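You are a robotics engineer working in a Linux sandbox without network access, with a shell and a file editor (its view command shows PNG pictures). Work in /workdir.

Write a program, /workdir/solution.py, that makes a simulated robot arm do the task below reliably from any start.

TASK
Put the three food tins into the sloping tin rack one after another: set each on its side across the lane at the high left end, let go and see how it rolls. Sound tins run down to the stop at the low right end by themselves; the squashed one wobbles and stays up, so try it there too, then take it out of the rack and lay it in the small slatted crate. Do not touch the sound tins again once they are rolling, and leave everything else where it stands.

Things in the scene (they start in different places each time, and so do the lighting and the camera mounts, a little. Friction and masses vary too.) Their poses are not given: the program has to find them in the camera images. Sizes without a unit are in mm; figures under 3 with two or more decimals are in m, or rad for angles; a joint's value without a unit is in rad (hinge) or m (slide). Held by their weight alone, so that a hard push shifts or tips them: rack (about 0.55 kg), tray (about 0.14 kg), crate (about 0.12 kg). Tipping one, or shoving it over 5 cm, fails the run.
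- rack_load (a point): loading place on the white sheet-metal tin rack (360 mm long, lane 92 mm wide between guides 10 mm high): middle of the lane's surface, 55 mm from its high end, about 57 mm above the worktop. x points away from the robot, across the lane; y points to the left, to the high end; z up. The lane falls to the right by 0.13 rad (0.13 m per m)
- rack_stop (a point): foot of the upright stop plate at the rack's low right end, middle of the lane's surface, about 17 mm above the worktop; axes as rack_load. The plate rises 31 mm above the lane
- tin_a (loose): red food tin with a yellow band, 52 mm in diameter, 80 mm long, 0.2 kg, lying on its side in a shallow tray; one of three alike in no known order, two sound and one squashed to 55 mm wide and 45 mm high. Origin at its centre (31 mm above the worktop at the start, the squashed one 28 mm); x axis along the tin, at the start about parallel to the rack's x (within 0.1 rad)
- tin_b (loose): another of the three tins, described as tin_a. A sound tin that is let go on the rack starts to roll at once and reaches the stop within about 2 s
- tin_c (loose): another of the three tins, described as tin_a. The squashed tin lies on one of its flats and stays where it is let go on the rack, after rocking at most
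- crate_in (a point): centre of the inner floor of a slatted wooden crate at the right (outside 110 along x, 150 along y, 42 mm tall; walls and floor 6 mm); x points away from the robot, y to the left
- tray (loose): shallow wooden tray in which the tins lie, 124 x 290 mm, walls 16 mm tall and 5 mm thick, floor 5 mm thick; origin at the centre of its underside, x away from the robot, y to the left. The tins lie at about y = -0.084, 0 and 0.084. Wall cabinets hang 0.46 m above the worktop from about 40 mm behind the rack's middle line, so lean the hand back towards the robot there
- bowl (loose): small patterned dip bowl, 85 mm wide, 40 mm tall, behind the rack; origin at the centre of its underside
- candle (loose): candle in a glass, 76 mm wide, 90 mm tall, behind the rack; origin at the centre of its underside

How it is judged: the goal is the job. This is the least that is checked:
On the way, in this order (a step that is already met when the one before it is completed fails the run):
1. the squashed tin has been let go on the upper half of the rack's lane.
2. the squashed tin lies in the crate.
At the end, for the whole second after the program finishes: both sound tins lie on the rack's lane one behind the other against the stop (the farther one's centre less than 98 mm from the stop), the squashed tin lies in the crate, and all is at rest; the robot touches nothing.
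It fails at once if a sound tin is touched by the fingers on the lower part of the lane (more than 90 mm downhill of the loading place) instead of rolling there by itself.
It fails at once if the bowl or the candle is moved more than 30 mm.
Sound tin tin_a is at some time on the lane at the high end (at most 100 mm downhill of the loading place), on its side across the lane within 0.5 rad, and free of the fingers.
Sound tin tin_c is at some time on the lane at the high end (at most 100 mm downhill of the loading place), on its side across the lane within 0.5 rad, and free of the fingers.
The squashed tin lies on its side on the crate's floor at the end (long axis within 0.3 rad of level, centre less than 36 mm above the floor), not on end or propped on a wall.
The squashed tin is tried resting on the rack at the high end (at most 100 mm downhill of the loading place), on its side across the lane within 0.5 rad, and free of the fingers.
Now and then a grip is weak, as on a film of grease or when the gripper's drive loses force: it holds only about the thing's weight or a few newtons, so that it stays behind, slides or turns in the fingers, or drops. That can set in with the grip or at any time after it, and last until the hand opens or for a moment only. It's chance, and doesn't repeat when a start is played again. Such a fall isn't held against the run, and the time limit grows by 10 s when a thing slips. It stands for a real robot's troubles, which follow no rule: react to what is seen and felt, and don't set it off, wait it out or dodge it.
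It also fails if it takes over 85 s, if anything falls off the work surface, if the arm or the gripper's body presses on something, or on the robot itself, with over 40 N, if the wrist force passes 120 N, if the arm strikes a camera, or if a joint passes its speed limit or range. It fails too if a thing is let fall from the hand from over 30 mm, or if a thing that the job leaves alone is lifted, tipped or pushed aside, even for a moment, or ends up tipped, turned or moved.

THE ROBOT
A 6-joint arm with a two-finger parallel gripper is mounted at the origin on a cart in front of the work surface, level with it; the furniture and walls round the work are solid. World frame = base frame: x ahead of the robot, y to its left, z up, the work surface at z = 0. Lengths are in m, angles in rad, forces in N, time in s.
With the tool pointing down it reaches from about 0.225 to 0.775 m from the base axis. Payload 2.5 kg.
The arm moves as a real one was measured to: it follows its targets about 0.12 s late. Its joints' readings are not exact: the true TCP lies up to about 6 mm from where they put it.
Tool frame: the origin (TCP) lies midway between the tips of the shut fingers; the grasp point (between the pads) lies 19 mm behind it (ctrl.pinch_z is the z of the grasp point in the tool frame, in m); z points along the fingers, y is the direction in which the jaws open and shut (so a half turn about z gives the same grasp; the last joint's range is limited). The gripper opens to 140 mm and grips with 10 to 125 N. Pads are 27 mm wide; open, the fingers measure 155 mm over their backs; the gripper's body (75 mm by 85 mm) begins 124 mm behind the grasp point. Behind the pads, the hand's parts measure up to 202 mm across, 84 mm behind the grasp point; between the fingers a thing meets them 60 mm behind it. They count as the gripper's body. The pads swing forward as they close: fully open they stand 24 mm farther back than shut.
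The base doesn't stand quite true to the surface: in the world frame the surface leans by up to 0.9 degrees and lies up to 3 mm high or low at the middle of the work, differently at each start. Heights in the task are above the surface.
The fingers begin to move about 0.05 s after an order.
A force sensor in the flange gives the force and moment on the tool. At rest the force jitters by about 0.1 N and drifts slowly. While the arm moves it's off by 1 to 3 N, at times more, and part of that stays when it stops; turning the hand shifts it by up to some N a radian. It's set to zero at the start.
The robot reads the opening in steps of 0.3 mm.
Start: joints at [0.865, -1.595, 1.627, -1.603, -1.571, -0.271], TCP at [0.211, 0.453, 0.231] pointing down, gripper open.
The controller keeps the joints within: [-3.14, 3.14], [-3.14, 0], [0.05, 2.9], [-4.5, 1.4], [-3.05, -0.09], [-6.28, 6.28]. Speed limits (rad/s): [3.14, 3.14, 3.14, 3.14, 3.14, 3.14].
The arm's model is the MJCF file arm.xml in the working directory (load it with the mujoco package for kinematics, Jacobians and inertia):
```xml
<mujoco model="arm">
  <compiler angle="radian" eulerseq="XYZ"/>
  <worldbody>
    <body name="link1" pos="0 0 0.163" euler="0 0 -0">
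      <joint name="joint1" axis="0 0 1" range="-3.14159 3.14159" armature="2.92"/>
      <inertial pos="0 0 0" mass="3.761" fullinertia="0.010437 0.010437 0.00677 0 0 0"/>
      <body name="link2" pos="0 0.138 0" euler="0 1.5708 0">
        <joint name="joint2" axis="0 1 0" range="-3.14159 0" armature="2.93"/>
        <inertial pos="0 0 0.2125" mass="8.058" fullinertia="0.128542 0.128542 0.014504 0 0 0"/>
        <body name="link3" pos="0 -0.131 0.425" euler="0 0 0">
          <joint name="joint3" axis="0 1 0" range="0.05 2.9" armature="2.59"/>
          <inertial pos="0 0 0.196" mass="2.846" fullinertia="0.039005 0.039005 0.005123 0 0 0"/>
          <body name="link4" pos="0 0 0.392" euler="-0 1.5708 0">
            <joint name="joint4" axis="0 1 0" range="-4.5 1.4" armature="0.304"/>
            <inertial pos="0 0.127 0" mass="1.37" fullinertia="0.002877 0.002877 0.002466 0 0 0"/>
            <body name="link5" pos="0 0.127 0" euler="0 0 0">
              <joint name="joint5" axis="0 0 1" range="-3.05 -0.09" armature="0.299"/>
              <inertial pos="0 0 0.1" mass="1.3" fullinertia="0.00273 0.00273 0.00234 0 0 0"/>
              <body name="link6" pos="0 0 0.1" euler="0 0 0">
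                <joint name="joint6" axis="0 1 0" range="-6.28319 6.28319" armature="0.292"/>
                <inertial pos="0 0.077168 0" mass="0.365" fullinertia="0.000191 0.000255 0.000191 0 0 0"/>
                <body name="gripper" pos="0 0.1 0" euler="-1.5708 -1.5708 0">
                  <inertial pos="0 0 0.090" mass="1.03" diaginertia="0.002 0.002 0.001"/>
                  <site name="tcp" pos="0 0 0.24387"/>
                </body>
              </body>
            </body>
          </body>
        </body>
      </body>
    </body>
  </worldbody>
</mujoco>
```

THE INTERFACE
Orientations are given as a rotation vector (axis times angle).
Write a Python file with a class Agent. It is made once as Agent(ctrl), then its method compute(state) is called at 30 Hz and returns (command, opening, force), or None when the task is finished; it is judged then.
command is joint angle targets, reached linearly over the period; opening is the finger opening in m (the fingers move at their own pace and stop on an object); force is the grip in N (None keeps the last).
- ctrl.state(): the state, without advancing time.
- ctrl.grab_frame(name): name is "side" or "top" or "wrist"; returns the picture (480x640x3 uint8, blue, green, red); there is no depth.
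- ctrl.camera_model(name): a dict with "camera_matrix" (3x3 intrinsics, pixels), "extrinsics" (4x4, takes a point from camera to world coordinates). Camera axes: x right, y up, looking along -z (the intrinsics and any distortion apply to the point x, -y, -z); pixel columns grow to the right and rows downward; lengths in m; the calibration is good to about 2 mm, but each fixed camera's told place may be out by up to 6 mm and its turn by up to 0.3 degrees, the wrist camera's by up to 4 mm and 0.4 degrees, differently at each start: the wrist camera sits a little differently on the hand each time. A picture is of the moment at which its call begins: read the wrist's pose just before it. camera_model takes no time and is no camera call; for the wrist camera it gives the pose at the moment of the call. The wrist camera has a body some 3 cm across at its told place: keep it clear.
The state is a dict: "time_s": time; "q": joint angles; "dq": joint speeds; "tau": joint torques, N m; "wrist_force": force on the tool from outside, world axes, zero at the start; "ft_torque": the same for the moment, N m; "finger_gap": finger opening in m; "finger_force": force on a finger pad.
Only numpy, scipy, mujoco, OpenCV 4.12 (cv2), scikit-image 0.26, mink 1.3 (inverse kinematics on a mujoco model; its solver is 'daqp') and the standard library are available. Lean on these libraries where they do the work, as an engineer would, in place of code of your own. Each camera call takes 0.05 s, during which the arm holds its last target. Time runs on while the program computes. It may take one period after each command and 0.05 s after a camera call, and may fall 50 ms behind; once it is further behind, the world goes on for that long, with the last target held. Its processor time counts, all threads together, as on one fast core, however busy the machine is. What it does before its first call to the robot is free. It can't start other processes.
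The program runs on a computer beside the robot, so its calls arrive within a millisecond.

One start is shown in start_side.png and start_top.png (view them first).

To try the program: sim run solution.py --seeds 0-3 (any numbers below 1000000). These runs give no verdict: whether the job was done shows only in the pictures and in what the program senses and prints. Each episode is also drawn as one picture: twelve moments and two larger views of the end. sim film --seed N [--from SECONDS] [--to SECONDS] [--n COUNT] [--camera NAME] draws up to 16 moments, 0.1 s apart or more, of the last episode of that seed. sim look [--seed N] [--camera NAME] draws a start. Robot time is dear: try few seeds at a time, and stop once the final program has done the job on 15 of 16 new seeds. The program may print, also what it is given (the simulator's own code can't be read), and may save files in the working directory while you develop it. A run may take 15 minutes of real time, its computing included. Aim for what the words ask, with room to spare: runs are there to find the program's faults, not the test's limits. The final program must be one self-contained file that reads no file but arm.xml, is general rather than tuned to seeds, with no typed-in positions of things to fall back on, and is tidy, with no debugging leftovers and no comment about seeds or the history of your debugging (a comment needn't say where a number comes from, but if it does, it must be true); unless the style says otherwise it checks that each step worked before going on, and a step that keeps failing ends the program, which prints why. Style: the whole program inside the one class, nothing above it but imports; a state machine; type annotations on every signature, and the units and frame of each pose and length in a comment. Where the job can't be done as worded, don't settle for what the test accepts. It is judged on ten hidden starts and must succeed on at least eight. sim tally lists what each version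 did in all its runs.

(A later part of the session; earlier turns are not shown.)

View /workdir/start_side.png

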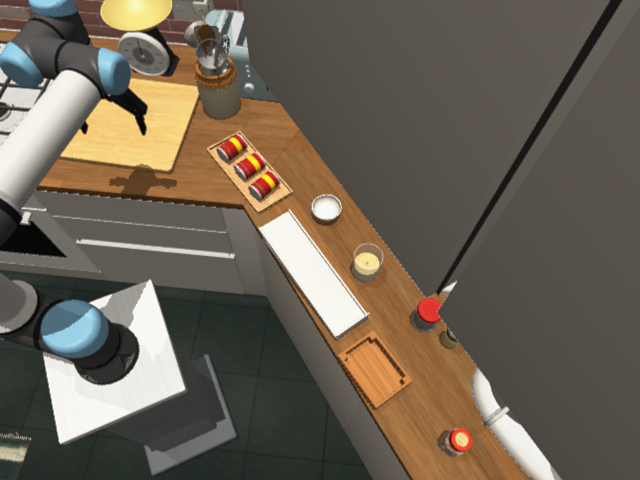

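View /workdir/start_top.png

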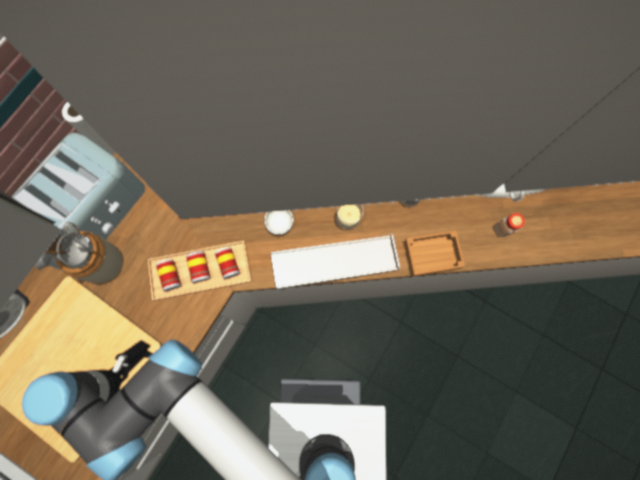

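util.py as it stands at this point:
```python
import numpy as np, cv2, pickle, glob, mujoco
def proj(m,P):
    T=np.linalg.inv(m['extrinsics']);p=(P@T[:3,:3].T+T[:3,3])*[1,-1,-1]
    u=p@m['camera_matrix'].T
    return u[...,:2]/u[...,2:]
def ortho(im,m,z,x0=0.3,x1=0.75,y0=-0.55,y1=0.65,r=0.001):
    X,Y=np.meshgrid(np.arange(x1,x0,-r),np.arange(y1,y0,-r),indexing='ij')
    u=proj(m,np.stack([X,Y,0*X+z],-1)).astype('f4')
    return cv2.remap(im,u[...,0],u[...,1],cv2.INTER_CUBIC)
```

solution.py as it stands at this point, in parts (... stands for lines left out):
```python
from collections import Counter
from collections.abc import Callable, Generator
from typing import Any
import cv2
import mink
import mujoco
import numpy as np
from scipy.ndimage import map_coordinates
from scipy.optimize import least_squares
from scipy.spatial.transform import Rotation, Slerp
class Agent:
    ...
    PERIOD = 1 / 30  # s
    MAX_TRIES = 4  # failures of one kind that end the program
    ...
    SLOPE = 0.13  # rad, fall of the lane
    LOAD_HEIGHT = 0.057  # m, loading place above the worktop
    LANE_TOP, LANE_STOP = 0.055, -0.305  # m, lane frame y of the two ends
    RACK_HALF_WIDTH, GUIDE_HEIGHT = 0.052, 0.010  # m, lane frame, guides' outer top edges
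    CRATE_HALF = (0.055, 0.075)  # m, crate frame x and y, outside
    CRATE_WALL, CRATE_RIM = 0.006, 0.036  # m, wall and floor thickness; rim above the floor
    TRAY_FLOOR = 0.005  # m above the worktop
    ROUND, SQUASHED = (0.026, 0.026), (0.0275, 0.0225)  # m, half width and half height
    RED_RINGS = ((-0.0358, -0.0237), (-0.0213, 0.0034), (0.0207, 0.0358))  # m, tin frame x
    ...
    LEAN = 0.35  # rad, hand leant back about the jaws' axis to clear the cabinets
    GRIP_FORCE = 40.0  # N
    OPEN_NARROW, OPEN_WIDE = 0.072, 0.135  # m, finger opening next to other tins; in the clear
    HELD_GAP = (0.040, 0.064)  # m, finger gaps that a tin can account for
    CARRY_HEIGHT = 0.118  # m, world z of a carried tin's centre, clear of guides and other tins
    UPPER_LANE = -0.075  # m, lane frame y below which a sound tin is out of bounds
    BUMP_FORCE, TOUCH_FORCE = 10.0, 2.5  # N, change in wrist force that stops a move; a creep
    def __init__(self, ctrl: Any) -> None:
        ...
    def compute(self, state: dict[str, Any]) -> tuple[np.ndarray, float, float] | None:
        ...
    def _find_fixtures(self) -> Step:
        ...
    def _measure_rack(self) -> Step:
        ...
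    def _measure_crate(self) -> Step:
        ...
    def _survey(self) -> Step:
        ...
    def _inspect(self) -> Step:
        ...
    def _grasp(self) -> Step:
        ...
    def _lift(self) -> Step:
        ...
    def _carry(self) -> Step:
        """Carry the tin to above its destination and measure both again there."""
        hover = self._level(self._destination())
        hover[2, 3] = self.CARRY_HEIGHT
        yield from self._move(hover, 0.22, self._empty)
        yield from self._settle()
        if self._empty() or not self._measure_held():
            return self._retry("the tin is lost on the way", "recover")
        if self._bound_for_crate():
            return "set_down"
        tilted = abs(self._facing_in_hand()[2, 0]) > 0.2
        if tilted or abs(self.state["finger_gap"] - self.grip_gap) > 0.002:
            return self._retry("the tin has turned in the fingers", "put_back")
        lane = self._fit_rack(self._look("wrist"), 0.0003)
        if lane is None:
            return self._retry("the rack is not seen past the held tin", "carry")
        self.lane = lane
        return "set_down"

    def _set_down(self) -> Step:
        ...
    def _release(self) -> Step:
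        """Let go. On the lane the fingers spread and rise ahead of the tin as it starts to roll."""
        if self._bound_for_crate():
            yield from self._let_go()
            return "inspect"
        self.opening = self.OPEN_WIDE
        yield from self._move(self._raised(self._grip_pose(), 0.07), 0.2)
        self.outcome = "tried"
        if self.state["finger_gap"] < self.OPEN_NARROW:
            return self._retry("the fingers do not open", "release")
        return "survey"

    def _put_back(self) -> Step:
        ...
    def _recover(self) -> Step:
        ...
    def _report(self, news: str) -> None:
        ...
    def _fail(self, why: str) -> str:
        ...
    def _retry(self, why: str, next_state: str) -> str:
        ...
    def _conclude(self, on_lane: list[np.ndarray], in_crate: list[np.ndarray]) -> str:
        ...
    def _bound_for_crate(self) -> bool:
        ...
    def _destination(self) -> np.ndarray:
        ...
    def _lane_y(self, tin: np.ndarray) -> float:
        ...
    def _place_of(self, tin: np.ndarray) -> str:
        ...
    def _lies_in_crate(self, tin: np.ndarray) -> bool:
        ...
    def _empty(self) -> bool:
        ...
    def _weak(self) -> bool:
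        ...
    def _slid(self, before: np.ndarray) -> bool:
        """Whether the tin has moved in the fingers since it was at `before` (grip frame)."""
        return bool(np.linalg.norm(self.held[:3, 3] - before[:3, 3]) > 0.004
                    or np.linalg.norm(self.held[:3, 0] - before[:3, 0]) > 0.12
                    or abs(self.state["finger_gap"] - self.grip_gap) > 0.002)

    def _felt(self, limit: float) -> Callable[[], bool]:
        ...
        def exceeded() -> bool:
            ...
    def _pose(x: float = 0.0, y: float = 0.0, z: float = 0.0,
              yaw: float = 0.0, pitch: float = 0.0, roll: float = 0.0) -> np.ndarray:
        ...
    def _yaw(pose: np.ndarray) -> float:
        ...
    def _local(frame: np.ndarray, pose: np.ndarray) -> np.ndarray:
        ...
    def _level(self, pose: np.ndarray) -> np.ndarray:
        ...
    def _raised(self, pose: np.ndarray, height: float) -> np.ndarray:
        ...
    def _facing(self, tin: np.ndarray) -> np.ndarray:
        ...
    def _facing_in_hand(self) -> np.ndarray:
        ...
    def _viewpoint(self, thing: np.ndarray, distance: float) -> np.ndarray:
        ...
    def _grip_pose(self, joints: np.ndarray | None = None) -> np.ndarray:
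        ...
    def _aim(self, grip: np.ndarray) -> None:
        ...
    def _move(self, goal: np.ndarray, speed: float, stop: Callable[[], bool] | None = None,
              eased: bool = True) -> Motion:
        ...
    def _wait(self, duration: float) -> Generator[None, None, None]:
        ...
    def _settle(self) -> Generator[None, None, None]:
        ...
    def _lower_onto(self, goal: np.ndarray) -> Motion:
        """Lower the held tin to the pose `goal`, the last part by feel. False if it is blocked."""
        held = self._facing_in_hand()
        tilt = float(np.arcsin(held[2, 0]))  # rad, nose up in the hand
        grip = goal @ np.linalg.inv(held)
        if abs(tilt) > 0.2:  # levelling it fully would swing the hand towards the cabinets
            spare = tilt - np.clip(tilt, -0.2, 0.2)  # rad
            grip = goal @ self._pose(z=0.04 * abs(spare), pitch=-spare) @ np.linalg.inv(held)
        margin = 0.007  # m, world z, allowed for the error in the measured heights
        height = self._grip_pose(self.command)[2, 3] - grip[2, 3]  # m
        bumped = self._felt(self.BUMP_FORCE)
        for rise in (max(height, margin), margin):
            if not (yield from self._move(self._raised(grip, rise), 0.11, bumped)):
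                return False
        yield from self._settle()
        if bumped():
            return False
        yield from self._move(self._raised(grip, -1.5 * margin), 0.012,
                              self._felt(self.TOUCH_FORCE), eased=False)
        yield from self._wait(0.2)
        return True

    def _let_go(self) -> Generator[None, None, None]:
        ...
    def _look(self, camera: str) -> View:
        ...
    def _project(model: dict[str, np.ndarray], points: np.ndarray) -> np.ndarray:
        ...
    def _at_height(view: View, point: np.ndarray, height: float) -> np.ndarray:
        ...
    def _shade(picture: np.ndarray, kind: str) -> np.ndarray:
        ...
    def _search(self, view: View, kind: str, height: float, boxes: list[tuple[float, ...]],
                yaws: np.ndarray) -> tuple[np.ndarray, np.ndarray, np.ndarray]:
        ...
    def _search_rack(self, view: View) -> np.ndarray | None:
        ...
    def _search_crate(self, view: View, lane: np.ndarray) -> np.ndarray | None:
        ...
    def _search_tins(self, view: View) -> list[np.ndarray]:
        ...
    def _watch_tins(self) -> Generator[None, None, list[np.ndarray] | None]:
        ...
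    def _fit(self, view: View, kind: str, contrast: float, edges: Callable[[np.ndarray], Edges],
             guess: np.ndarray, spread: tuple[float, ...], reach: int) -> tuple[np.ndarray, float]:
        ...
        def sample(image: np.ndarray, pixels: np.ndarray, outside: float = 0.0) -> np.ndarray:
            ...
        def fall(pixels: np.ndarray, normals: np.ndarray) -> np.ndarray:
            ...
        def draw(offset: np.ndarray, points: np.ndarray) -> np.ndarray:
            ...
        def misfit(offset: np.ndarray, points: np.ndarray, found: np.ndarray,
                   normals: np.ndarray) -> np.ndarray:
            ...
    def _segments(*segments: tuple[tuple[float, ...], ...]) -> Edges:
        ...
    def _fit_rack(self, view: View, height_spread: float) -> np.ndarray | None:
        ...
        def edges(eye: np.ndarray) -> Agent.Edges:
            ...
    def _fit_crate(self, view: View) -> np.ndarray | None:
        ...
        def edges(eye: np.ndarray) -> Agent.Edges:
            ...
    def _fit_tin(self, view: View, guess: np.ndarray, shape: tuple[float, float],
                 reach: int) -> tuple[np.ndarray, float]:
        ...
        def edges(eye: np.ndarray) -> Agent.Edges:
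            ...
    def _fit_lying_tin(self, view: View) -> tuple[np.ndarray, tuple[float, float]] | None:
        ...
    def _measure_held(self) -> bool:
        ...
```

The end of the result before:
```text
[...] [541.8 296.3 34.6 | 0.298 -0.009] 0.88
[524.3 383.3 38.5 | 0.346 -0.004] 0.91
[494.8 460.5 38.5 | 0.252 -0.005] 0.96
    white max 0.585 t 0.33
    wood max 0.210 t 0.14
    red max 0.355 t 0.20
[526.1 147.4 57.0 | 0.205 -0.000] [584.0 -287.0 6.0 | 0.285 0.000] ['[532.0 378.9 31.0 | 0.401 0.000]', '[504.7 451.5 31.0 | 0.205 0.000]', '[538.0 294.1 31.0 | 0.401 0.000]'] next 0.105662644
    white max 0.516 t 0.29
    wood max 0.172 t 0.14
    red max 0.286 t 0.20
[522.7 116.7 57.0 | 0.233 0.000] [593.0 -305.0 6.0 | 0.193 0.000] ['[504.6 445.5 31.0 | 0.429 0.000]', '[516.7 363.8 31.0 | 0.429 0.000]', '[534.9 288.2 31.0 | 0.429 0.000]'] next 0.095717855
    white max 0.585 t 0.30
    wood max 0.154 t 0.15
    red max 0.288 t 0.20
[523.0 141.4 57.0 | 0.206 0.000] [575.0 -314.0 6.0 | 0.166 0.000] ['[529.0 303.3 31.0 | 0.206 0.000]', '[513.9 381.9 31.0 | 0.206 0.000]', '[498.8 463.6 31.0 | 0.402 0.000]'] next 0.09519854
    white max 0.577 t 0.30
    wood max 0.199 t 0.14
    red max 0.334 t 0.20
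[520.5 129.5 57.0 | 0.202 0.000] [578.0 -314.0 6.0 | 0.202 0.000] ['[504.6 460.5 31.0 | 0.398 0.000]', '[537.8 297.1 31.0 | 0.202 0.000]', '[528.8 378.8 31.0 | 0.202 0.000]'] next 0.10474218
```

```bash
cd /workdir; cat > devtail.py <<'E'

import pickle, time as _t
Base = Agent
def sh(T): return '[%.1f %.1f %.1f | %.3f %.3f]'%(*(T[:3,3]*1e3),np.arctan2(T[1,0],T[0,0]),T[2,0])
class Agent(Base):
    def __init__(s, c):
        s.log=[]; s.fr=[]; s.name='find'; s.lines=[]
        super().__init__(c)
        for k,f in list(s.states.items()): s.states[k]=s.wrap(k,f)
    def wrap(s,k,f):
        def g():
            s.name=k; st=s.state; x=''
            if k in('lift','carry','set_down','put_back','recover'): x='held '+sh(s.held)+' gap %.1f f %.0f'%(st['finger_gap']*1e3,st['finger_force'])
            if k=='set_down': x+=' lane '+sh(s.lane)
            if k=='grasp': x=sh(s.tin)+str(s.shape)+' room %.3f'%s.room+' in lane '+sh(np.linalg.inv(s.lane)@s.tin)
            if k=='release': x='in dest '+sh(np.linalg.inv(s._destination())@s.tin)
            if k=='measure_crate': x='lane '+sh(s.lane)+' shift '+str((s.top_shift*1e3).round(1))
            if k=='survey' and s.crated: x='in crate '+sh(np.linalg.inv(s.crate)@s.tin)
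            print('%5.1f >%s %s  m=%s'%(st['time_s'],k,x,' '.join(s.lines))); s.lines=[]
            return f()
        return g
    def _fit(s,*a):
        r=super()._fit(*a); s.lines.append('%s%.2f'%(a[1][0:2],r[1])); return r
    def _look(s,c):
        v=super()._look(c); s.fr.append((s.state['time_s'],s.name,c,v)); return v
    def compute(s,st):
        r=super().compute(st)
        s.log.append((st,s.name,s._grip_pose(),s._grip_pose(s.command),s.opening))
        if r is None: pickle.dump((s.fr,s.log),open('data/r_%d_%d.pkl'%(st['time_s']*100,_t.time()),'wb'))
        return r
E
cat solution.py devtail.py > dev.py; sim run dev.py --seeds 0
```

```text
seed 0: ran (61.68 s, 1.88 s of it while the program computed)
  peaks (forces smoothed over 0.04 s; joint_speed as a share of its limit): {'wrist_N': 5.8, 'joint_speed': 0.41}
  printed:
      0.1 >measure_rack   m=
      2.2 >measure_crate lane [524.0 114.6 59.9 | 0.201 0.000] shift [-5.3  0.1  2.9]  m=wh0.96
      3.7 >survey   m=wo0.80
      5.6 >inspect   m=
      6.9 >grasp [541.8 296.6 32.9 | 0.298 -0.008](0.0275, 0.0225) room 0.092 in lane [53.8 169.9 -49.4 | 0.095 -0.021]  m=re0.69 re0.96
      9.2 >lift held [0.5 -2.0 -0.6 | 0.004 -0.003] gap 55.1 f 7  m=re0.86
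      9.3 s  the tin slides in the fingers
      9.3 >put_back held [0.5 -2.0 -0.6 | 0.004 -0.002] gap 55.1 f 7  m=re0.85
     11.8 >survey   m=
     13.3 >inspect   m=
     14.5 >grasp [541.3 296.9 32.8 | 0.297 -0.005](0.0275, 0.0225) room 0.092 in lane [53.3 170.2 -49.6 | 0.095 -0.018]  m=re0.69 re0.95
     16.9 >lift held [0.7 -2.4 -1.0 | 0.007 0.000] gap 53.5 f 41  m=re0.91
     18.6 >carry held [0.7 -2.5 -1.0 | 0.007 0.002] gap 53.5 f 41  m=re0.92 re0.91
     20.0 >set_down held [0.7 -2.2 -0.9 | 0.007 -0.001] gap 53.5 f 41 lane [524.3 113.6 61.4 | 0.201 0.000]  m=re0.92 wh0.66
     22.1 >release in dest [0.0 -0.0 22.8 | -0.000 0.000]  m=
     22.8 >survey   m=
     23.9 s  the tin stayed up
     23.9 >inspect   m=
     24.8 >grasp [524.6 110.8 81.7 | 0.199 0.002](0.0275, 0.0225) room 0.272 in lane [-0.3 -0.1 20.6 | -0.002 0.002]  m=re0.70 re0.97
     27.2 >lift held [0.4 -2.4 -0.2 | 0.007 -0.009] gap 53.5 f 41  m=re0.92
     28.6 >carry held [0.4 -2.2 -0.2 | 0.006 -0.013] gap 53.5 f 41  m=re0.92 re0.94
     30.9 >set_down held [0.4 -2.3 -0.2 | 0.008 -0.009] gap 53.5 f 41 lane [524.3 113.6 61.4 | 0.201 0.000]  m=re0.89
     33.5 >release in dest [-0.0 0.0 20.7 | 0.000 -0.000]  m=
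     34.5 >inspect   m=
     35.1 s  the squashed tin lies in the crate
     35.1 >survey in crate [-0.6 1.4 19.9 | -0.003 -0.013]  m=re0.70 re0.94
     37.0 >inspect   m=
     38.5 >grasp [525.1 383.1 36.3 | 0.344 -0.000](0.026, 0.026) room 0.081 in lane [54.5 258.5 -59.1 | 0.142 -0.019]  m=re0.97 re0.72
     40.8 >lift held [0.6 -2.3 -0.9 | 0.005 -0.007] gap 50.1 f 41  m=re0.95
     42.6 >carry held [0.6 -2.3 -0.8 | 0.006 -0.008] gap 50.1 f 40  m=re0.94 re0.93
     44.3 >set_down held [0.6 -2.2 -0.9 | 0.004 -0.008] gap 50.1 f 40 lane [524.1 113.4 62.1 | 0.201 0.000]  m=re0.93 wh0.66
     46.5 >release in dest [0.0 -0.2 24.7 | -0.000 0.000]  m=
     47.2 >survey in crate [45.9 403.4 76.7 | -0.057 0.000]  m=
     48.4 s  the tin rolled
     48.4 >inspect   m=
     50.0 >grasp [496.6 459.8 36.7 | 0.251 0.002](0.026, 0.026) room 0.625 in lane [42.3 338.6 -69.8 | 0.050 -0.004]  m=re0.98 re0.72
     52.3 >lift held [0.5 -2.3 -0.6 | 0.005 -0.005] gap 50.1 f 41  m=re0.95
     54.0 >carry held [0.5 -2.3 -0.6 | 0.006 -0.007] gap 50.1 f 40  m=re0.95 re0.94
     56.1 >set_down held [0.4 -2.2 -0.5 | 0.005 -0.008] gap 50.1 f 40 lane [525.3 106.9 62.0 | 0.203 0.000]  m=re0.94 wh0.62
     58.3 >release in dest [0.0 -0.2 24.7 | -0.000 -0.000]  m=
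     59.0 >survey in crate [45.4 396.8 76.6 | -0.055 -0.000]  m=
     60.1 s  the tin rolled
     60.1 s  done: the second sound tin lies 82 mm from the stop
seed 0 drawn, picture: /workdir/pics/film_10_0.png
1 run
```

View /workdir/pics/film_10_0.png

```bash
cd /workdir; cat > tr.py <<'E'
import sys
from util import *
np.set_printoptions(precision=1,suppress=True,linewidth=200)
f=glob.glob('data/r_%s*'%sys.argv[1])[-1]; fr,log=pickle.load(open(f,'rb'))
for w in sys.argv[2:]:
    a,b=map(float,w.split(':'))
    for st,n,G,Gc,op in log:
        if a<=st['time_s']<=b: print('%.2f'%st['time_s'],n,'op %.0f gap %.1f ff %.1f'%(op*1e3,st['finger_gap']*1e3,st['finger_force']),st['wrist_force'],G[:3,3]*1e3,'%.1f'%(Gc[2,3]*1e3))
    print()
E
python tr.py 6 8.6:9.4 16.3:16.9 45.7:47.2; sim film --seed 0 --from 46.4 --to 47.5 --n 12 --camera wrist
```

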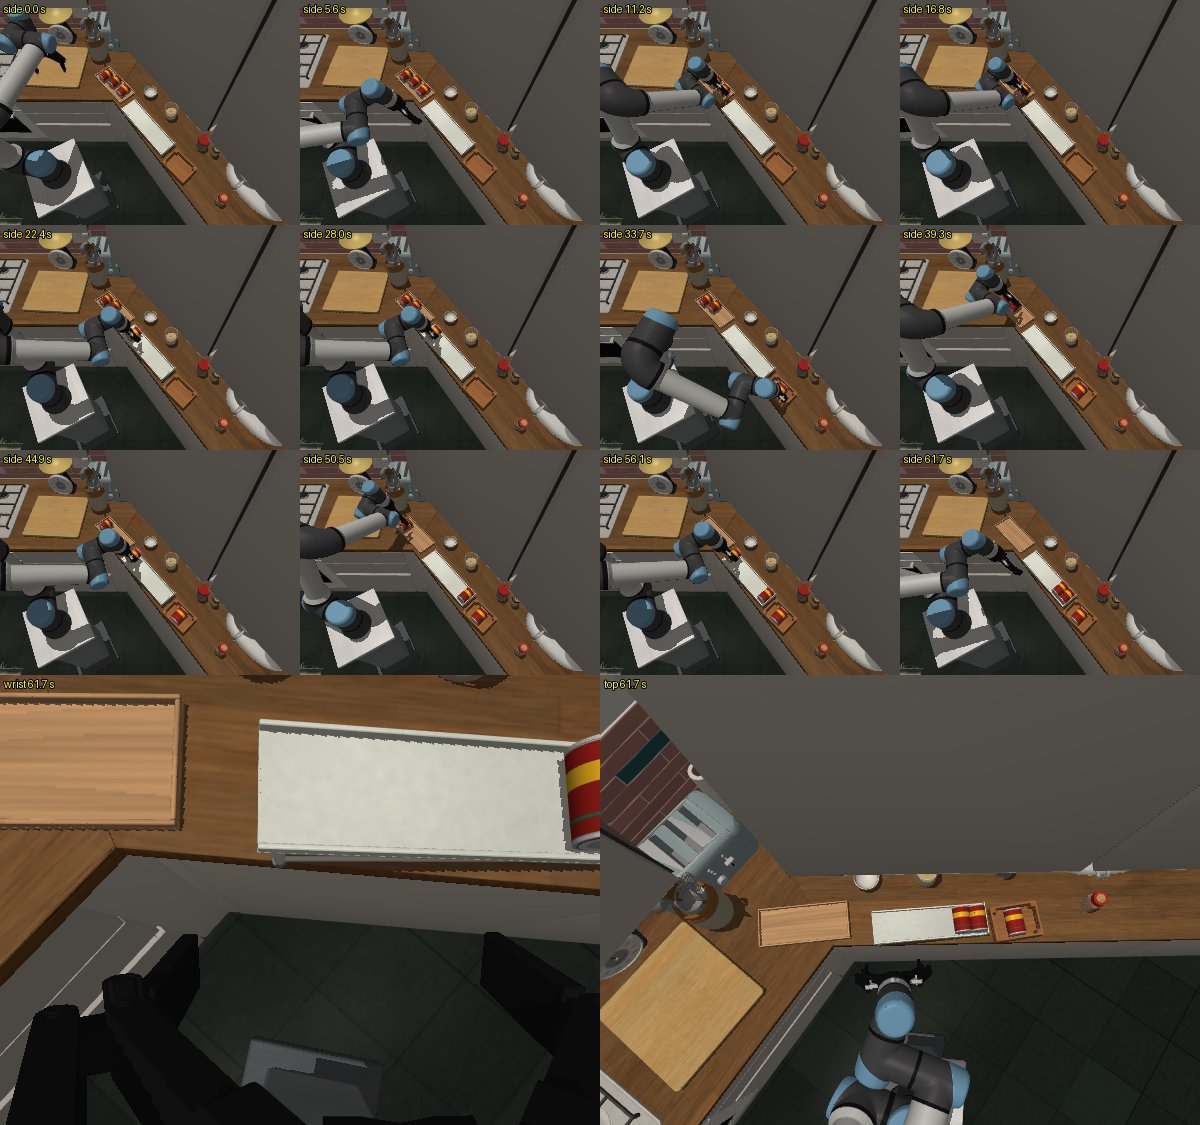

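```text
8.60 grasp op 72 gap 72.1 ff 0.0 [ 3.2 -2.6  1.1] [541.7 296.6  36.3] 34.9
8.63 grasp op 72 gap 72.1 ff 0.0 [ 3.1 -2.7  0.9] [541.7 296.6  35.7] 34.9
8.67 grasp op 72 gap 72.1 ff 0.0 [ 2.9 -2.6  1.3] [541.7 296.6  35.3] 34.9
8.70 grasp op 72 gap 72.1 ff 0.0 [ 3.1 -2.3  1.6] [541.8 296.6  35.1] 34.9
8.73 grasp op 72 gap 72.1 ff 0.0 [ 3.3 -2.2  1.8] [541.8 296.6  35. ] 34.9
8.77 grasp op 0 gap 72.1 ff 0.0 [ 3.2 -2.2  1.6] [541.8 296.6  34.9] 34.9
8.80 grasp op 0 gap 72.1 ff 0.0 [ 3.1 -2.3  1.8] [541.8 296.6  34.9] 34.9
8.83 grasp op 0 gap 69.7 ff 0.0 [ 3.1 -2.2  1.7] [541.8 296.6  34.9] 34.9
8.87 grasp op 0 gap 62.0 ff 0.0 [ 3.1 -2.2  1.5] [541.8 296.6  34.9] 34.9
8.90 grasp op 0 gap 54.3 ff 23.9 [ -1.5 -16.8  16.1] [541.8 296.7  34.9] 34.9
8.93 grasp op 0 gap 53.5 ff 41.1 [ 2.7 -2.2  4. ] [542.  296.7  35.2] 34.9
8.97 grasp op 0 gap 53.5 ff 41.0 [ 3.  -2.7  3.9] [542.  296.7  35.2] 34.9
9.00 grasp op 0 gap 53.5 ff 41.0 [ 3.1 -2.5  3.8] [542.  296.7  35.2] 34.9
9.03 grasp op 0 gap 53.5 ff 41.0 [ 3.2 -2.6  4. ] [542.  296.7  35.2] 34.9
9.07 grasp op 0 gap 53.5 ff 41.0 [ 3.2 -2.6  3.7] [542.  296.7  35.2] 34.9
9.10 grasp op 0 gap 53.5 ff 40.9 [ 3.2 -2.3  3.8] [542.  296.7  35.2] 34.9
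9.13 grasp op 0 gap 53.5 ff 40.9 [ 3.1 -2.5  3.8] [542.  296.7  35.2] 34.9
9.17 grasp op 0 gap 54.6 ff 17.4 [ 3.9 -2.3  1.7] [541.9 296.7  35.1] 34.9
9.20 grasp op 0 gap 55.1 ff 8.4 [ 3.6 -2.4  1.8] [541.9 296.6  35. ] 34.9
9.23 lift op 0 gap 55.1 ff 7.0 [ 3.4 -2.3  2. ] [541.9 296.6  35. ] 35.0
9.32 put_back op 0 gap 55.1 ff 6.5 [ 3.4 -2.4  2. ] [541.9 296.6  35. ] 35.0
9.40 put_back op 0 gap 55.1 ff 6.5 [ 3.6 -2.4  1.8] [541.9 296.6  35. ] 35.0

16.32 grasp op 72 gap 72.1 ff 0.0 [ 2.7 -2.1  1.7] [541.2 296.9  35.2] 34.8
16.35 grasp op 72 gap 72.1 ff 0.0 [ 2.7 -2.3  2. ] [541.2 296.9  35. ] 34.8
16.38 grasp op 72 gap 72.1 ff 0.0 [ 2.6 -2.3  2. ] [541.2 296.9  34.9] 34.8
16.42 grasp op 0 gap 72.1 ff 0.0 [ 2.8 -2.6  1.9] [541.3 296.9  34.8] 34.8
16.45 grasp op 0 gap 72.1 ff 0.0 [ 2.8 -2.2  1.8] [541.3 296.9  34.8] 34.8
16.48 grasp op 0 gap 69.7 ff 0.0 [ 3.  -2.4  1.8] [541.3 296.9  34.8] 34.8
16.52 grasp op 0 gap 62.0 ff 0.0 [ 2.8 -2.1  2. ] [541.3 296.9  34.8] 34.8
16.55 grasp op 0 gap 54.3 ff 23.9 [ -1.6 -16.1  16.2] [541.3 297.   34.8] 34.8
16.58 grasp op 0 gap 53.5 ff 41.1 [ 2.9 -2.   4.1] [541.5 296.9  35.1] 34.8
16.62 grasp op 0 gap 53.5 ff 41.0 [ 3.1 -2.4  3.9] [541.5 296.9  35.1] 34.8
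16.65 grasp op 0 gap 53.5 ff 41.0 [ 3.  -2.3  3.9] [541.5 296.9  35.1] 34.8
16.68 grasp op 0 gap 53.5 ff 41.0 [ 3.  -2.2  3.6] [541.5 296.9  35.1] 34.8
16.72 grasp op 0 gap 53.5 ff 41.0 [ 3.  -2.1  4. ] [541.5 296.9  35.1] 34.8
16.75 grasp op 0 gap 53.5 ff 41.0 [ 2.9 -2.1  3.8] [541.5 296.9  35.1] 34.8
16.78 grasp op 0 gap 53.5 ff 41.0 [ 3.  -2.4  3.8] [541.5 296.9  35.1] 34.8
16.82 grasp op 0 gap 53.5 ff 41.0 [ 3.2 -2.2  3.7] [541.5 296.9  35.1] 34.8
16.85 grasp op 0 gap 53.5 ff 41.0 [ 3.  -2.1  3.9] [541.5 296.9  35.1] 34.8
16.88 lift op 0 gap 53.5 ff 41.0 [ 3.2 -2.3  3.8] [541.5 296.9  35.1] 35.1

45.72 set_down op 0 gap 50.1 ff 40.5 [ 3.5 -2.3  0.4] [523.6 112.   95. ] 93.6
45.75 set_down op 0 gap 50.1 ff 40.5 [ 3.2 -2.5  0.2] [523.6 112.   94.7] 93.2
45.78 set_down op 0 gap 50.1 ff 40.5 [ 3.  -2.7  0.5] [523.6 112.   94.3] 92.8
45.82 set_down op 0 gap 50.1 ff 40.5 [ 3.1 -2.6  0.3] [523.6 112.   93.9] 92.4
45.85 set_down op 0 gap 50.1 ff 40.5 [ 3.6 -2.8  0.4] [523.6 112.   93.5] 92.0
45.88 set_down op 0 gap 50.1 ff 40.5 [ 3.2 -2.8  0.3] [523.6 112.   93.1] 91.6
45.92 set_down op 0 gap 50.1 ff 40.5 [ 3.3 -2.2  0.1] [523.6 112.   92.7] 91.2
45.95 set_down op 0 gap 50.1 ff 40.5 [ 3.4 -2.8 -0. ] [523.6 112.   92.3] 90.8
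45.98 set_down op 0 gap 50.1 ff 40.5 [ 3.4 -2.8 -0.1] [523.6 112.   91.9] 90.4
46.02 set_down op 0 gap 50.1 ff 40.5 [ 3.6 -2.7  0.1] [523.6 112.   91.5] 90.0
46.05 set_down op 0 gap 50.1 ff 40.5 [ 3.4 -3.  -0. ] [523.6 112.   91.2] 89.6
46.08 set_down op 0 gap 50.1 ff 40.5 [ 3.3 -3.1  0.3] [523.6 112.   90.8] 89.2
46.12 set_down op 0 gap 50.1 ff 40.5 [ 3.1 -3.1  0.6] [523.6 112.   90.4] 88.8
46.15 set_down op 0 gap 50.1 ff 40.5 [ 3.3 -2.7  0.4] [523.6 112.   90. ] 88.4
46.18 set_down op 0 gap 50.1 ff 40.5 [ 3.3 -2.9  0.3] [523.6 112.   89.6] 88.1
46.22 set_down op 0 gap 50.1 ff 40.5 [ 3.7 -3.1  0.4] [523.6 112.   89.2] 87.7
46.25 set_down op 0 gap 50.1 ff 40.5 [ 3.4 -2.7  0.2] [523.6 112.   88.8] 87.3
46.28 set_down op 0 gap 50.1 ff 40.5 [ 3.6 -3.   0.2] [523.6 112.   88.4] 86.9
46.32 set_down op 0 gap 50.1 ff 40.5 [ 3.3 -3.   0. ] [523.6 112.   88. ] 86.5
46.35 set_down op 0 gap 50.1 ff 40.7 [ 2.7 -3.   3.5] [523.7 112.   87.6] 87.6
46.38 set_down op 0 gap 50.1 ff 41.1 [ 1.9 -3.7  8. ] [523.8 112.   87.5] 87.6
46.42 set_down op 0 gap 50.1 ff 41.1 [ 1.9 -3.6  6.8] [524.  112.   87.5] 87.6
46.45 set_down op 0 gap 50.1 ff 40.9 [ 2.9 -3.3  4.7] [523.9 112.   87.6] 87.6
46.48 set_down op 0 gap 50.1 ff 40.8 [ 3.5 -3.2  3.1] [523.9 112.   87.6] 87.6
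46.52 set_down op 0 gap 50.1 ff 40.7 [ 3.7 -3.3  2.5] [523.8 112.   87.7] 87.6
46.55 release op 135 gap 50.1 ff 40.7 [ 3.9 -3.1  2.6] [523.8 112.   87.7] 88.1
46.58 release op 135 gap 50.1 ff 40.7 [ 4.1 -3.5  2.5] [523.8 112.   87.7] 89.5
46.62 release op 135 gap 52.5 ff 0.1 [ 2.7 -3.3  0.6] [523.7 112.   87.7] 91.9
46.65 release op 135 gap 60.2 ff 0.0 [ 3.1 -2.8  1.8] [523.6 112.   88. ] 95.0
46.68 release op 135 gap 68.4 ff 0.0 [ 2.9 -2.9  0.8] [523.5 112.   88.7] 99.0
46.72 release op 135 gap 76.6 ff 0.0 [ 2.6 -2.7  0.8] [523.5 112.   90.1] 103.5
46.75 release op 135 gap 85.1 ff 0.0 [ 3.  -2.5  1.1] [523.5 112.1  92.2] 108.6
46.78 release op 135 gap 93.3 ff 0.0 [ 3.1 -2.2  0.8] [523.5 112.   95.1] 114.1
46.82 release op 135 gap 101.8 ff 0.0 [ 2.5 -2.8  0.9] [523.5 112.   98.7] 119.8
46.85 release op 135 gap 110.0 ff 0.0 [ 3.6 -2.3  0.9] [523.6 112.  102.9] 125.6
46.88 release op 135 gap 118.5 ff 0.0 [ 3.3 -1.5  1.2] [523.6 112.  107.6] 131.3
46.92 release op 135 gap 126.7 ff 0.0 [ 3.5 -1.5  2. ] [523.7 112.  112.8] 136.8
46.95 release op 135 gap 133.8 ff 0.0 [ 3.3 -1.9  0.6] [523.8 112.  118.2] 141.8
46.98 release op 135 gap 134.9 ff 0.0 [ 4.  -1.7  1.2] [523.9 112.  123.7] 146.4
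47.02 release op 135 gap 134.9 ff 0.0 [ 2.7 -3.   1.6] [523.9 112.  129.3] 150.3
47.05 release op 135 gap 134.9 ff 0.0 [ 2.8 -3.3  1.9] [524.  112.  134.6] 153.5
47.08 release op 135 gap 134.9 ff 0.0 [ 2.6 -3.   3.3] [524.  112.  139.6] 155.8
47.12 release op 135 gap 134.9 ff 0.0 [ 3.2 -2.8  2.6] [524.1 111.9 144.2] 157.2
47.15 release op 135 gap 134.9 ff 0.0 [ 3.1 -2.9  2.8] [524.1 111.9 148.1] 157.7
47.18 survey op 135 gap 134.9 ff 0.0 [ 3.3 -2.8  2.1] [524.1 111.9 151.4] 157.9

picture: /workdir/pics/part_0_0.png
```

View /workdir/pics/part_0_0.png

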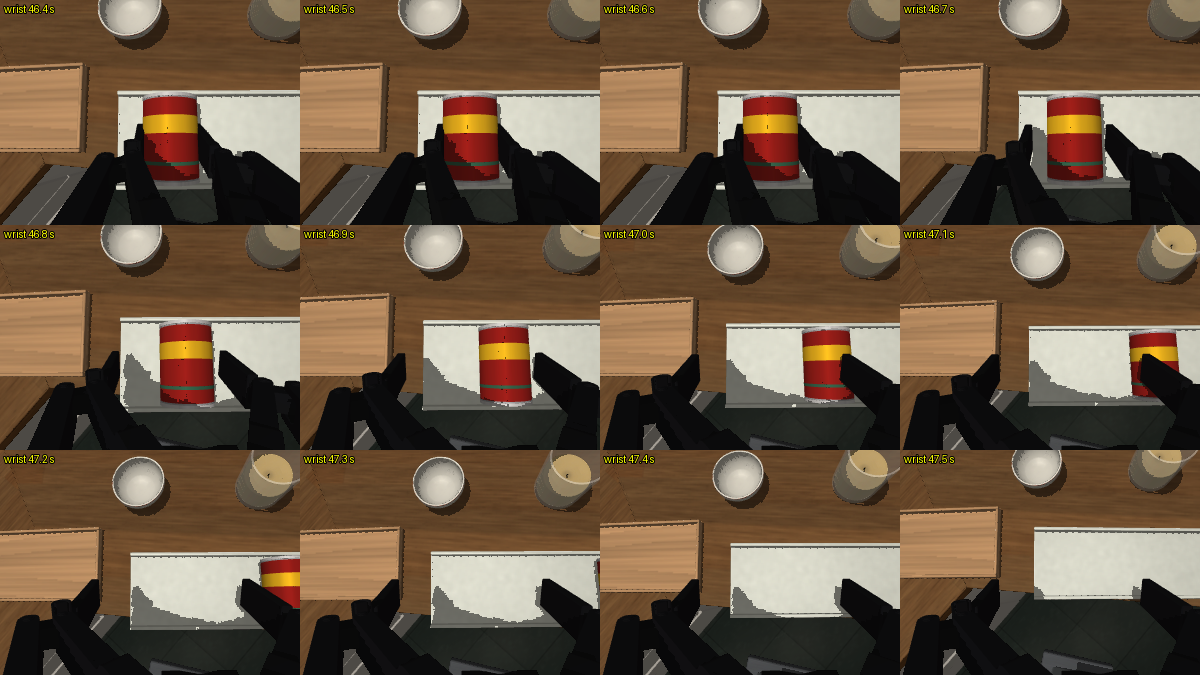

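```bash
cd /workdir; cat > ed.py <<'E'
s=open('solution.py').read()
def rep(a,b):
    global s
    assert s.count(a)==1,(s.count(a),a); s=s.replace(a,b); open('solution.py','w').write(s)
E
python - <<'E'
from ed import rep
rep("self._raised(self._grip_pose(), 0.07), 0.2)","self._raised(self._grip_pose(), 0.07), 0.3)")
rep('''if tilted or abs(self.state["finger_gap"] - self.grip_gap) > 0.002:''','''if tilted or self._narrowed():''')
rep('''> 0.12
                    or abs(self.state["finger_gap"] - self.grip_gap) > 0.002)
''','''> 0.12 or self._narrowed())

    def _narrowed(self) -> bool:
        """Whether the fingers have closed further, as when the squashed tin rolls over in them."""
        return self.state["finger_gap"] < self.grip_gap - 0.0025
''')
rep("for rise in (max(height, margin), margin):","for rise in (height, min(height, margin)):")
E
cat solution.py devtail.py > dev.py; sim run dev.py --seeds 1-4
```

```text
seed 1: ran (53.86 s, 1.71 s of it while the program computed)
  peaks (forces smoothed over 0.04 s; joint_speed as a share of its limit): {'wrist_N': 5.41, 'joint_speed': 0.4}
  printed:
      0.1 >measure_rack   m=
      2.1 >measure_crate lane [517.2 149.2 57.3 | 0.254 0.000] shift [ 3.8 -2.6  0.3]  m=wh0.93
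      3.8 >survey   m=wo0.84
      5.8 >inspect   m=
      7.0 >grasp [535.4 286.9 31.3 | 0.442 -0.013](0.026, 0.026) room 0.079 in lane [52.3 124.2 -42.5 | 0.185 -0.037]  m=re0.97 re0.71
      9.4 >lift held [-0.2 1.6 -0.8 | 0.004 -0.006] gap 50.1 f 41  m=re0.84
     11.2 >carry held [-0.2 1.4 -1.0 | 0.002 -0.007] gap 50.1 f 41  m=re0.85 re0.87
     12.4 >set_down held [-0.2 1.4 -1.0 | 0.003 -0.005] gap 50.1 f 41 lane [516.6 147.9 62.6 | 0.257 0.000]  m=re0.88 wh0.55
     14.8 >release in dest [-0.1 -0.5 22.2 | -0.000 -0.000]  m=
     15.3 >survey   m=
     16.5 s  the tin rolled
     16.5 >inspect   m=
     17.9 >grasp [514.3 365.2 31.4 | 0.335 -0.011](0.026, 0.026) room 0.083 in lane [53.1 204.9 -58.3 | 0.076 -0.021]  m=re0.96 re0.71
     20.2 >lift held [-0.0 1.6 -0.6 | 0.002 -0.011] gap 50.1 f 41  m=re0.84
     21.9 >carry held [0.0 1.5 -0.7 | -0.000 -0.010] gap 50.1 f 41  m=re0.84 re0.86
     23.5 >set_down held [0.1 1.3 -0.8 | 0.002 -0.007] gap 50.1 f 41 lane [519.2 136.3 61.2 | 0.260 0.000]  m=re0.88 wh0.54
     25.9 >release in dest [-0.0 -0.4 23.9 | -0.000 -0.000]  m=
     26.4 >survey   m=
     27.5 s  the tin rolled
     27.5 >inspect   m=
     29.1 >grasp [504.8 448.4 30.1 | 0.297 -0.030](0.0275, 0.0225) room 0.535 in lane [66.3 298.8 -70.4 | 0.033 -0.034]  m=re0.68 re0.94
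     31.4 >lift held [0.4 1.6 -1.5 | 0.002 0.006] gap 53.5 f 41  m=re0.81
     33.1 >carry held [0.5 1.6 -1.7 | 0.001 0.008] gap 53.5 f 41  m=re0.82 re0.81
     35.1 >set_down held [0.5 1.3 -1.8 | 0.003 0.011] gap 53.5 f 41 lane [520.4 130.5 60.5 | 0.262 0.000]  m=re0.86 wh0.57
     37.3 >release in dest [-0.0 -0.1 22.0 | -0.000 -0.000]  m=
     37.8 >survey   m=
     39.0 s  the tin stayed up
     39.0 >inspect   m=
     39.9 >grasp [520.7 127.4 80.1 | 0.263 -0.012](0.0275, 0.0225) room 0.222 in lane [-0.6 -0.5 19.8 | -0.001 -0.012]  m=re0.69 re0.96
     42.3 >lift held [0.2 1.2 -0.5 | 0.003 -0.008] gap 53.5 f 41  m=re0.87
     43.7 >carry held [0.2 1.3 -0.6 | 0.002 -0.006] gap 53.5 f 41  m=re0.87 re0.86
     46.3 >set_down held [0.0 1.8 -0.6 | 0.003 -0.014] gap 53.5 f 41 lane [520.4 130.5 60.5 | 0.262 0.000]  m=re0.77
     48.7 >release in dest [-0.0 0.0 21.9 | -0.000 -0.000]  m=
     49.7 >inspect   m=
     50.4 s  the squashed tin lies in the crate
     50.4 >survey in crate [-0.4 0.6 20.2 | -0.001 -0.023]  m=re0.81 re0.91
     52.3 s  done: the second sound tin lies 87 mm from the stop
seed 2: ran (55.62 s, 1.67 s of it while the program computed)
  peaks (forces smoothed over 0.04 s; joint_speed as a share of its limit): {'wrist_N': 7.24, 'joint_speed': 0.42}
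  printed:
      0.1 >measure_rack   m=
      2.2 >measure_crate lane [521.6 115.2 54.4 | 0.199 0.000] shift [-4.4 -2.3 -2.7]  m=wh0.99
      3.7 >survey   m=wo0.82
      5.7 >inspect   m=
      6.9 >grasp [531.9 294.2 30.2 | 0.371 0.004](0.026, 0.026) room 0.082 in lane [45.4 168.8 -46.5 | 0.171 -0.019]  m=re0.96 re0.71
      9.3 >lift held [0.4 -2.1 -0.3 | -0.003 -0.006] gap 50.4 f 41  m=re0.90
     11.1 >carry held [0.4 -2.1 -0.4 | -0.003 -0.009] gap 50.4 f 40  m=re0.90 re0.89
     12.4 >set_down held [0.4 -2.1 -0.4 | -0.003 -0.009] gap 50.4 f 40 lane [520.5 113.9 60.2 | 0.200 0.000]  m=re0.90 wh0.65
     15.0 >release in dest [-0.0 -0.6 21.5 | -0.000 -0.000]  m=
     15.5 >survey   m=
     16.6 s  the tin rolled
     16.6 >inspect   m=
     18.1 >grasp [523.4 378.5 31.2 | 0.343 0.007](0.026, 0.026) room 0.083 in lane [55.4 252.8 -62.3 | 0.143 -0.011]  m=re0.97 re0.71
     20.4 >lift held [0.4 -2.1 -0.3 | -0.003 -0.010] gap 50.4 f 41  m=re0.89
     22.2 >carry held [0.3 -2.0 -0.4 | -0.003 -0.012] gap 50.4 f 40  m=re0.90 re0.89
     23.9 >set_down held [0.3 -2.1 -0.3 | -0.003 -0.013] gap 50.4 f 40 lane [521.1 106.0 63.3 | 0.201 0.000]  m=re0.89 wh0.66
     26.7 >release in dest [-0.1 -1.0 18.2 | -0.000 -0.000]  m=
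     27.2 >survey   m=
     28.4 s  the tin rolled
     28.4 >inspect   m=
     30.0 >grasp [496.7 457.6 30.3 | 0.253 -0.006](0.0275, 0.0225) room 0.579 in lane [46.3 342.1 -78.0 | 0.051 -0.012]  m=re0.68 re0.95
     32.3 >lift held [0.3 -2.1 -1.3 | -0.003 -0.003] gap 53.5 f 41  m=re0.88
     34.1 >carry held [0.3 -2.1 -1.3 | -0.002 -0.005] gap 53.5 f 40  m=re0.88 re0.88
     36.2 >set_down held [0.3 -2.1 -1.4 | -0.003 -0.002] gap 53.5 f 40 lane [522.0 100.2 63.8 | 0.202 0.000]  m=re0.89 wh0.68
     39.0 >release in dest [-0.0 -1.1 14.8 | -0.000 -0.000]  m=
     39.5 >survey   m=
     40.6 s  the tin stayed up
     40.6 >inspect   m=
     41.6 >grasp [522.2 96.5 76.7 | 0.201 -0.003](0.0275, 0.0225) room 0.222 in lane [-0.5 -1.9 13.3 | -0.001 -0.003]  m=re0.69 re0.96
     44.0 >lift held [0.2 -2.2 -0.8 | -0.005 -0.000] gap 53.8 f 41  m=re0.89
     45.4 >carry held [0.2 -2.1 -0.8 | -0.005 -0.003] gap 53.8 f 40  m=re0.89 re0.89
     47.8 >set_down held [0.2 -2.4 -0.8 | -0.004 -0.002] gap 53.8 f 40 lane [522.0 100.2 63.8 | 0.202 0.000]  m=re0.85
     50.5 >release in dest [0.1 -0.1 20.1 | 0.000 0.000]  m=
     51.5 >inspect   m=
     52.1 s  the squashed tin lies in the crate
     52.1 >survey in crate [-0.3 0.4 19.8 | -0.002 -0.015]  m=re0.69 re0.93
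     54.1 s  done: the second sound tin lies 85 mm from the stop
seed 3: ran (56.21 s, 1.62 s of it while the program computed)
  peaks (forces smoothed over 0.04 s; joint_speed as a share of its limit): {'wrist_N': 5.42, 'joint_speed': 0.42}
  printed:
      0.1 >measure_rack   m=
      2.2 >measure_crate lane [517.3 113.1 55.6 | 0.235 0.000] shift [ 0.7  5.5 -1.4]  m=wh0.94
      3.8 >survey   m=wo0.82
      5.7 >inspect   m=
      7.0 >grasp [540.7 285.0 28.7 | 0.435 0.019](0.026, 0.026) room 0.081 in lane [62.8 156.9 -47.7 | 0.200 -0.007]  m=re0.96 re0.71
      9.4 >lift held [0.2 -1.3 0.3 | 0.001 -0.013] gap 50.1 f 41  m=re0.91
     11.2 >carry held [0.3 -1.2 0.2 | -0.001 -0.010] gap 50.1 f 40  m=re0.91 re0.91
     12.6 >set_down held [0.2 -1.3 0.3 | 0.001 -0.014] gap 50.1 f 40 lane [516.4 111.3 62.9 | 0.237 0.000]  m=re0.91 wh0.68
     15.3 >release in dest [0.1 -1.0 18.8 | -0.000 0.000]  m=
     15.8 >survey   m=
     16.9 s  the tin rolled
     16.9 >inspect   m=
     18.3 >grasp [519.6 367.1 28.7 | 0.305 0.022](0.026, 0.026) room 0.086 in lane [63.1 241.4 -66.0 | 0.071 0.013]  m=re0.97 re0.72
     20.7 >lift held [0.0 -1.3 0.5 | 0.001 -0.017] gap 50.1 f 41  m=re0.90
     22.5 >carry held [0.1 -1.3 0.5 | 0.001 -0.016] gap 50.1 f 40  m=re0.90 re0.90
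     24.2 >set_down held [0.0 -1.3 0.5 | 0.001 -0.018] gap 50.1 f 40 lane [517.1 105.5 66.8 | 0.236 0.000]  m=re0.90 wh0.69
     27.1 >release in dest [-0.2 -1.3 15.4 | -0.000 -0.001]  m=
     27.6 >survey   m=
     28.8 s  the tin rolled
     28.8 >inspect   m=
     30.4 >grasp [495.7 450.7 26.9 | 0.302 0.015](0.0275, 0.0225) room 0.561 in lane [60.0 332.6 -83.8 | 0.067 0.006]  m=re0.71 re0.98
     32.7 >lift held [0.2 -1.3 -0.2 | 0.001 -0.012] gap 53.5 f 41  m=re0.88
     34.5 >carry held [0.2 -1.3 -0.2 | 0.001 -0.013] gap 53.5 f 40  m=re0.89 re0.87
     36.6 >set_down held [0.2 -1.4 -0.3 | 0.000 -0.014] gap 53.5 f 40 lane [517.9 102.0 66.6 | 0.235 0.000]  m=re0.89 wh0.71
     39.5 >release in dest [0.0 -1.4 12.2 | -0.000 0.000]  m=
     40.0 >survey   m=
     41.1 s  the tin stayed up
     41.1 >inspect   m=
     42.1 >grasp [518.6 99.5 75.5 | 0.232 0.027](0.0275, 0.0225) room 0.220 in lane [0.1 -1.4 9.1 | 0.000 0.027]  m=re0.75 re0.97
     44.5 >lift held [-0.1 -1.3 0.9 | 0.000 -0.027] gap 53.5 f 43  m=re0.88
     46.0 >carry held [-0.1 -1.3 0.8 | 0.001 -0.028] gap 53.5 f 42  m=re0.88 re0.88
     48.4 >set_down held [-0.0 -1.5 0.7 | 0.001 -0.023] gap 53.5 f 42 lane [517.9 102.0 66.6 | 0.235 0.000]  m=re0.86
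     51.0 >release in dest [-0.1 0.1 20.6 | -0.000 -0.000]  m=
     52.1 >inspect   m=
     52.7 s  the squashed tin lies in the crate
     52.7 >survey in crate [-0.4 1.1 19.1 | -0.001 0.006]  m=re0.69 re0.95
     54.7 s  done: the second sound tin lies 88 mm from the stop
seed 4: ran (54.18 s, 1.7 s of it while the program computed)
  peaks (forces smoothed over 0.04 s; joint_speed as a share of its limit): {'wrist_N': 6.47, 'joint_speed': 0.41}
  printed:
      0.1 >measure_rack   m=
      2.2 >measure_crate lane [530.2 128.0 57.5 | 0.204 0.000] shift [ 9.6 -1.5  0.5]  m=wh0.93
      3.8 >survey   m=wo0.74
      5.8 >inspect   m=
      7.0 >grasp [544.9 295.6 30.6 | 0.269 -0.004](0.026, 0.026) room 0.085 in lane [48.4 156.3 -47.6 | 0.064 -0.013]  m=re0.96 re0.69
      9.4 >lift held [0.1 -1.5 0.0 | 0.004 -0.017] gap 50.4 f 41  m=re0.78
     11.1 >carry held [0.2 -1.5 -0.1 | 0.004 -0.015] gap 50.4 f 40  m=re0.77 re0.78
     12.4 >set_down held [0.2 -1.5 -0.0 | 0.003 -0.016] gap 50.4 f 40 lane [529.9 126.8 60.5 | 0.207 0.000]  m=re0.80 wh0.60
     14.7 >release in dest [-0.2 -0.2 24.9 | -0.000 -0.001]  m=
     15.2 >survey   m=
     16.4 s  the tin rolled
     16.4 >inspect   m=
     17.8 >grasp [534.3 380.7 31.1 | 0.316 -0.009](0.026, 0.026) room 0.082 in lane [56.4 241.7 -61.3 | 0.108 -0.023]  m=re0.96 re0.70
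     20.1 >lift held [0.3 -1.5 -0.4 | 0.005 -0.017] gap 50.4 f 41  m=re0.79
     21.8 >carry held [0.3 -1.5 -0.3 | 0.005 -0.015] gap 50.4 f 40  m=re0.79 re0.77
     23.5 >set_down held [0.3 -1.5 -0.4 | 0.005 -0.017] gap 50.4 f 40 lane [531.5 116.5 61.5 | 0.209 0.000]  m=re0.82 wh0.57
     25.8 >release in dest [0.1 -0.3 24.0 | -0.000 0.000]  m=
     26.3 >survey   m=
     27.5 s  the tin rolled
     27.5 >inspect   m=
     29.1 >grasp [511.3 461.9 29.2 | 0.364 -0.019](0.0275, 0.0225) room 0.560 in lane [51.8 335.0 -76.4 | 0.152 -0.039]  m=re0.68 re0.96
     31.5 >lift held [0.7 -1.5 -1.0 | 0.005 -0.003] gap 53.8 f 42  m=re0.75
     33.3 >carry held [0.7 -1.5 -1.1 | 0.003 -0.002] gap 53.8 f 41  m=re0.74 re0.75
     35.3 >set_down held [0.6 -1.5 -1.0 | 0.004 -0.004] gap 53.8 f 41 lane [532.3 112.3 61.4 | 0.209 0.000]  m=re0.78 wh0.62
     37.6 >release in dest [0.1 -0.2 21.3 | -0.000 0.000]  m=
     38.1 >survey   m=
     39.3 s  the tin stayed up
     39.3 >inspect   m=
     40.3 >grasp [532.4 109.2 80.3 | 0.208 -0.014](0.0275, 0.0225) room 0.212 in lane [-0.5 -0.6 19.1 | -0.002 -0.014]  m=re0.68 re0.97
     42.6 >lift held [0.3 -1.4 -0.8 | 0.003 -0.012] gap 53.8 f 45  m=re0.79
     44.1 >carry held [0.3 -1.5 -0.8 | 0.003 -0.011] gap 53.8 f 40  m=re0.80 re0.77
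     46.6 >set_down held [0.2 -1.5 -0.8 | 0.003 -0.013] gap 53.8 f 40 lane [532.3 112.3 61.4 | 0.209 0.000]  m=re0.73
     49.0 >release in dest [-0.0 0.0 22.0 | -0.000 -0.000]  m=
     50.0 >inspect   m=
     50.6 s  the squashed tin lies in the crate
     50.6 >survey in crate [-0.3 0.9 20.1 | -0.000 -0.021]  m=re0.68 re0.94
     52.6 s  done: the second sound tin lies 91 mm from the stop
seed 1 drawn, picture: /workdir/pics/film_14_1.png
seed 2 drawn, picture: /workdir/pics/film_14_2.png
seed 3 drawn, picture: /workdir/pics/film_14_3.png
seed 4 drawn, picture: /workdir/pics/film_14_4.png
4 run
```

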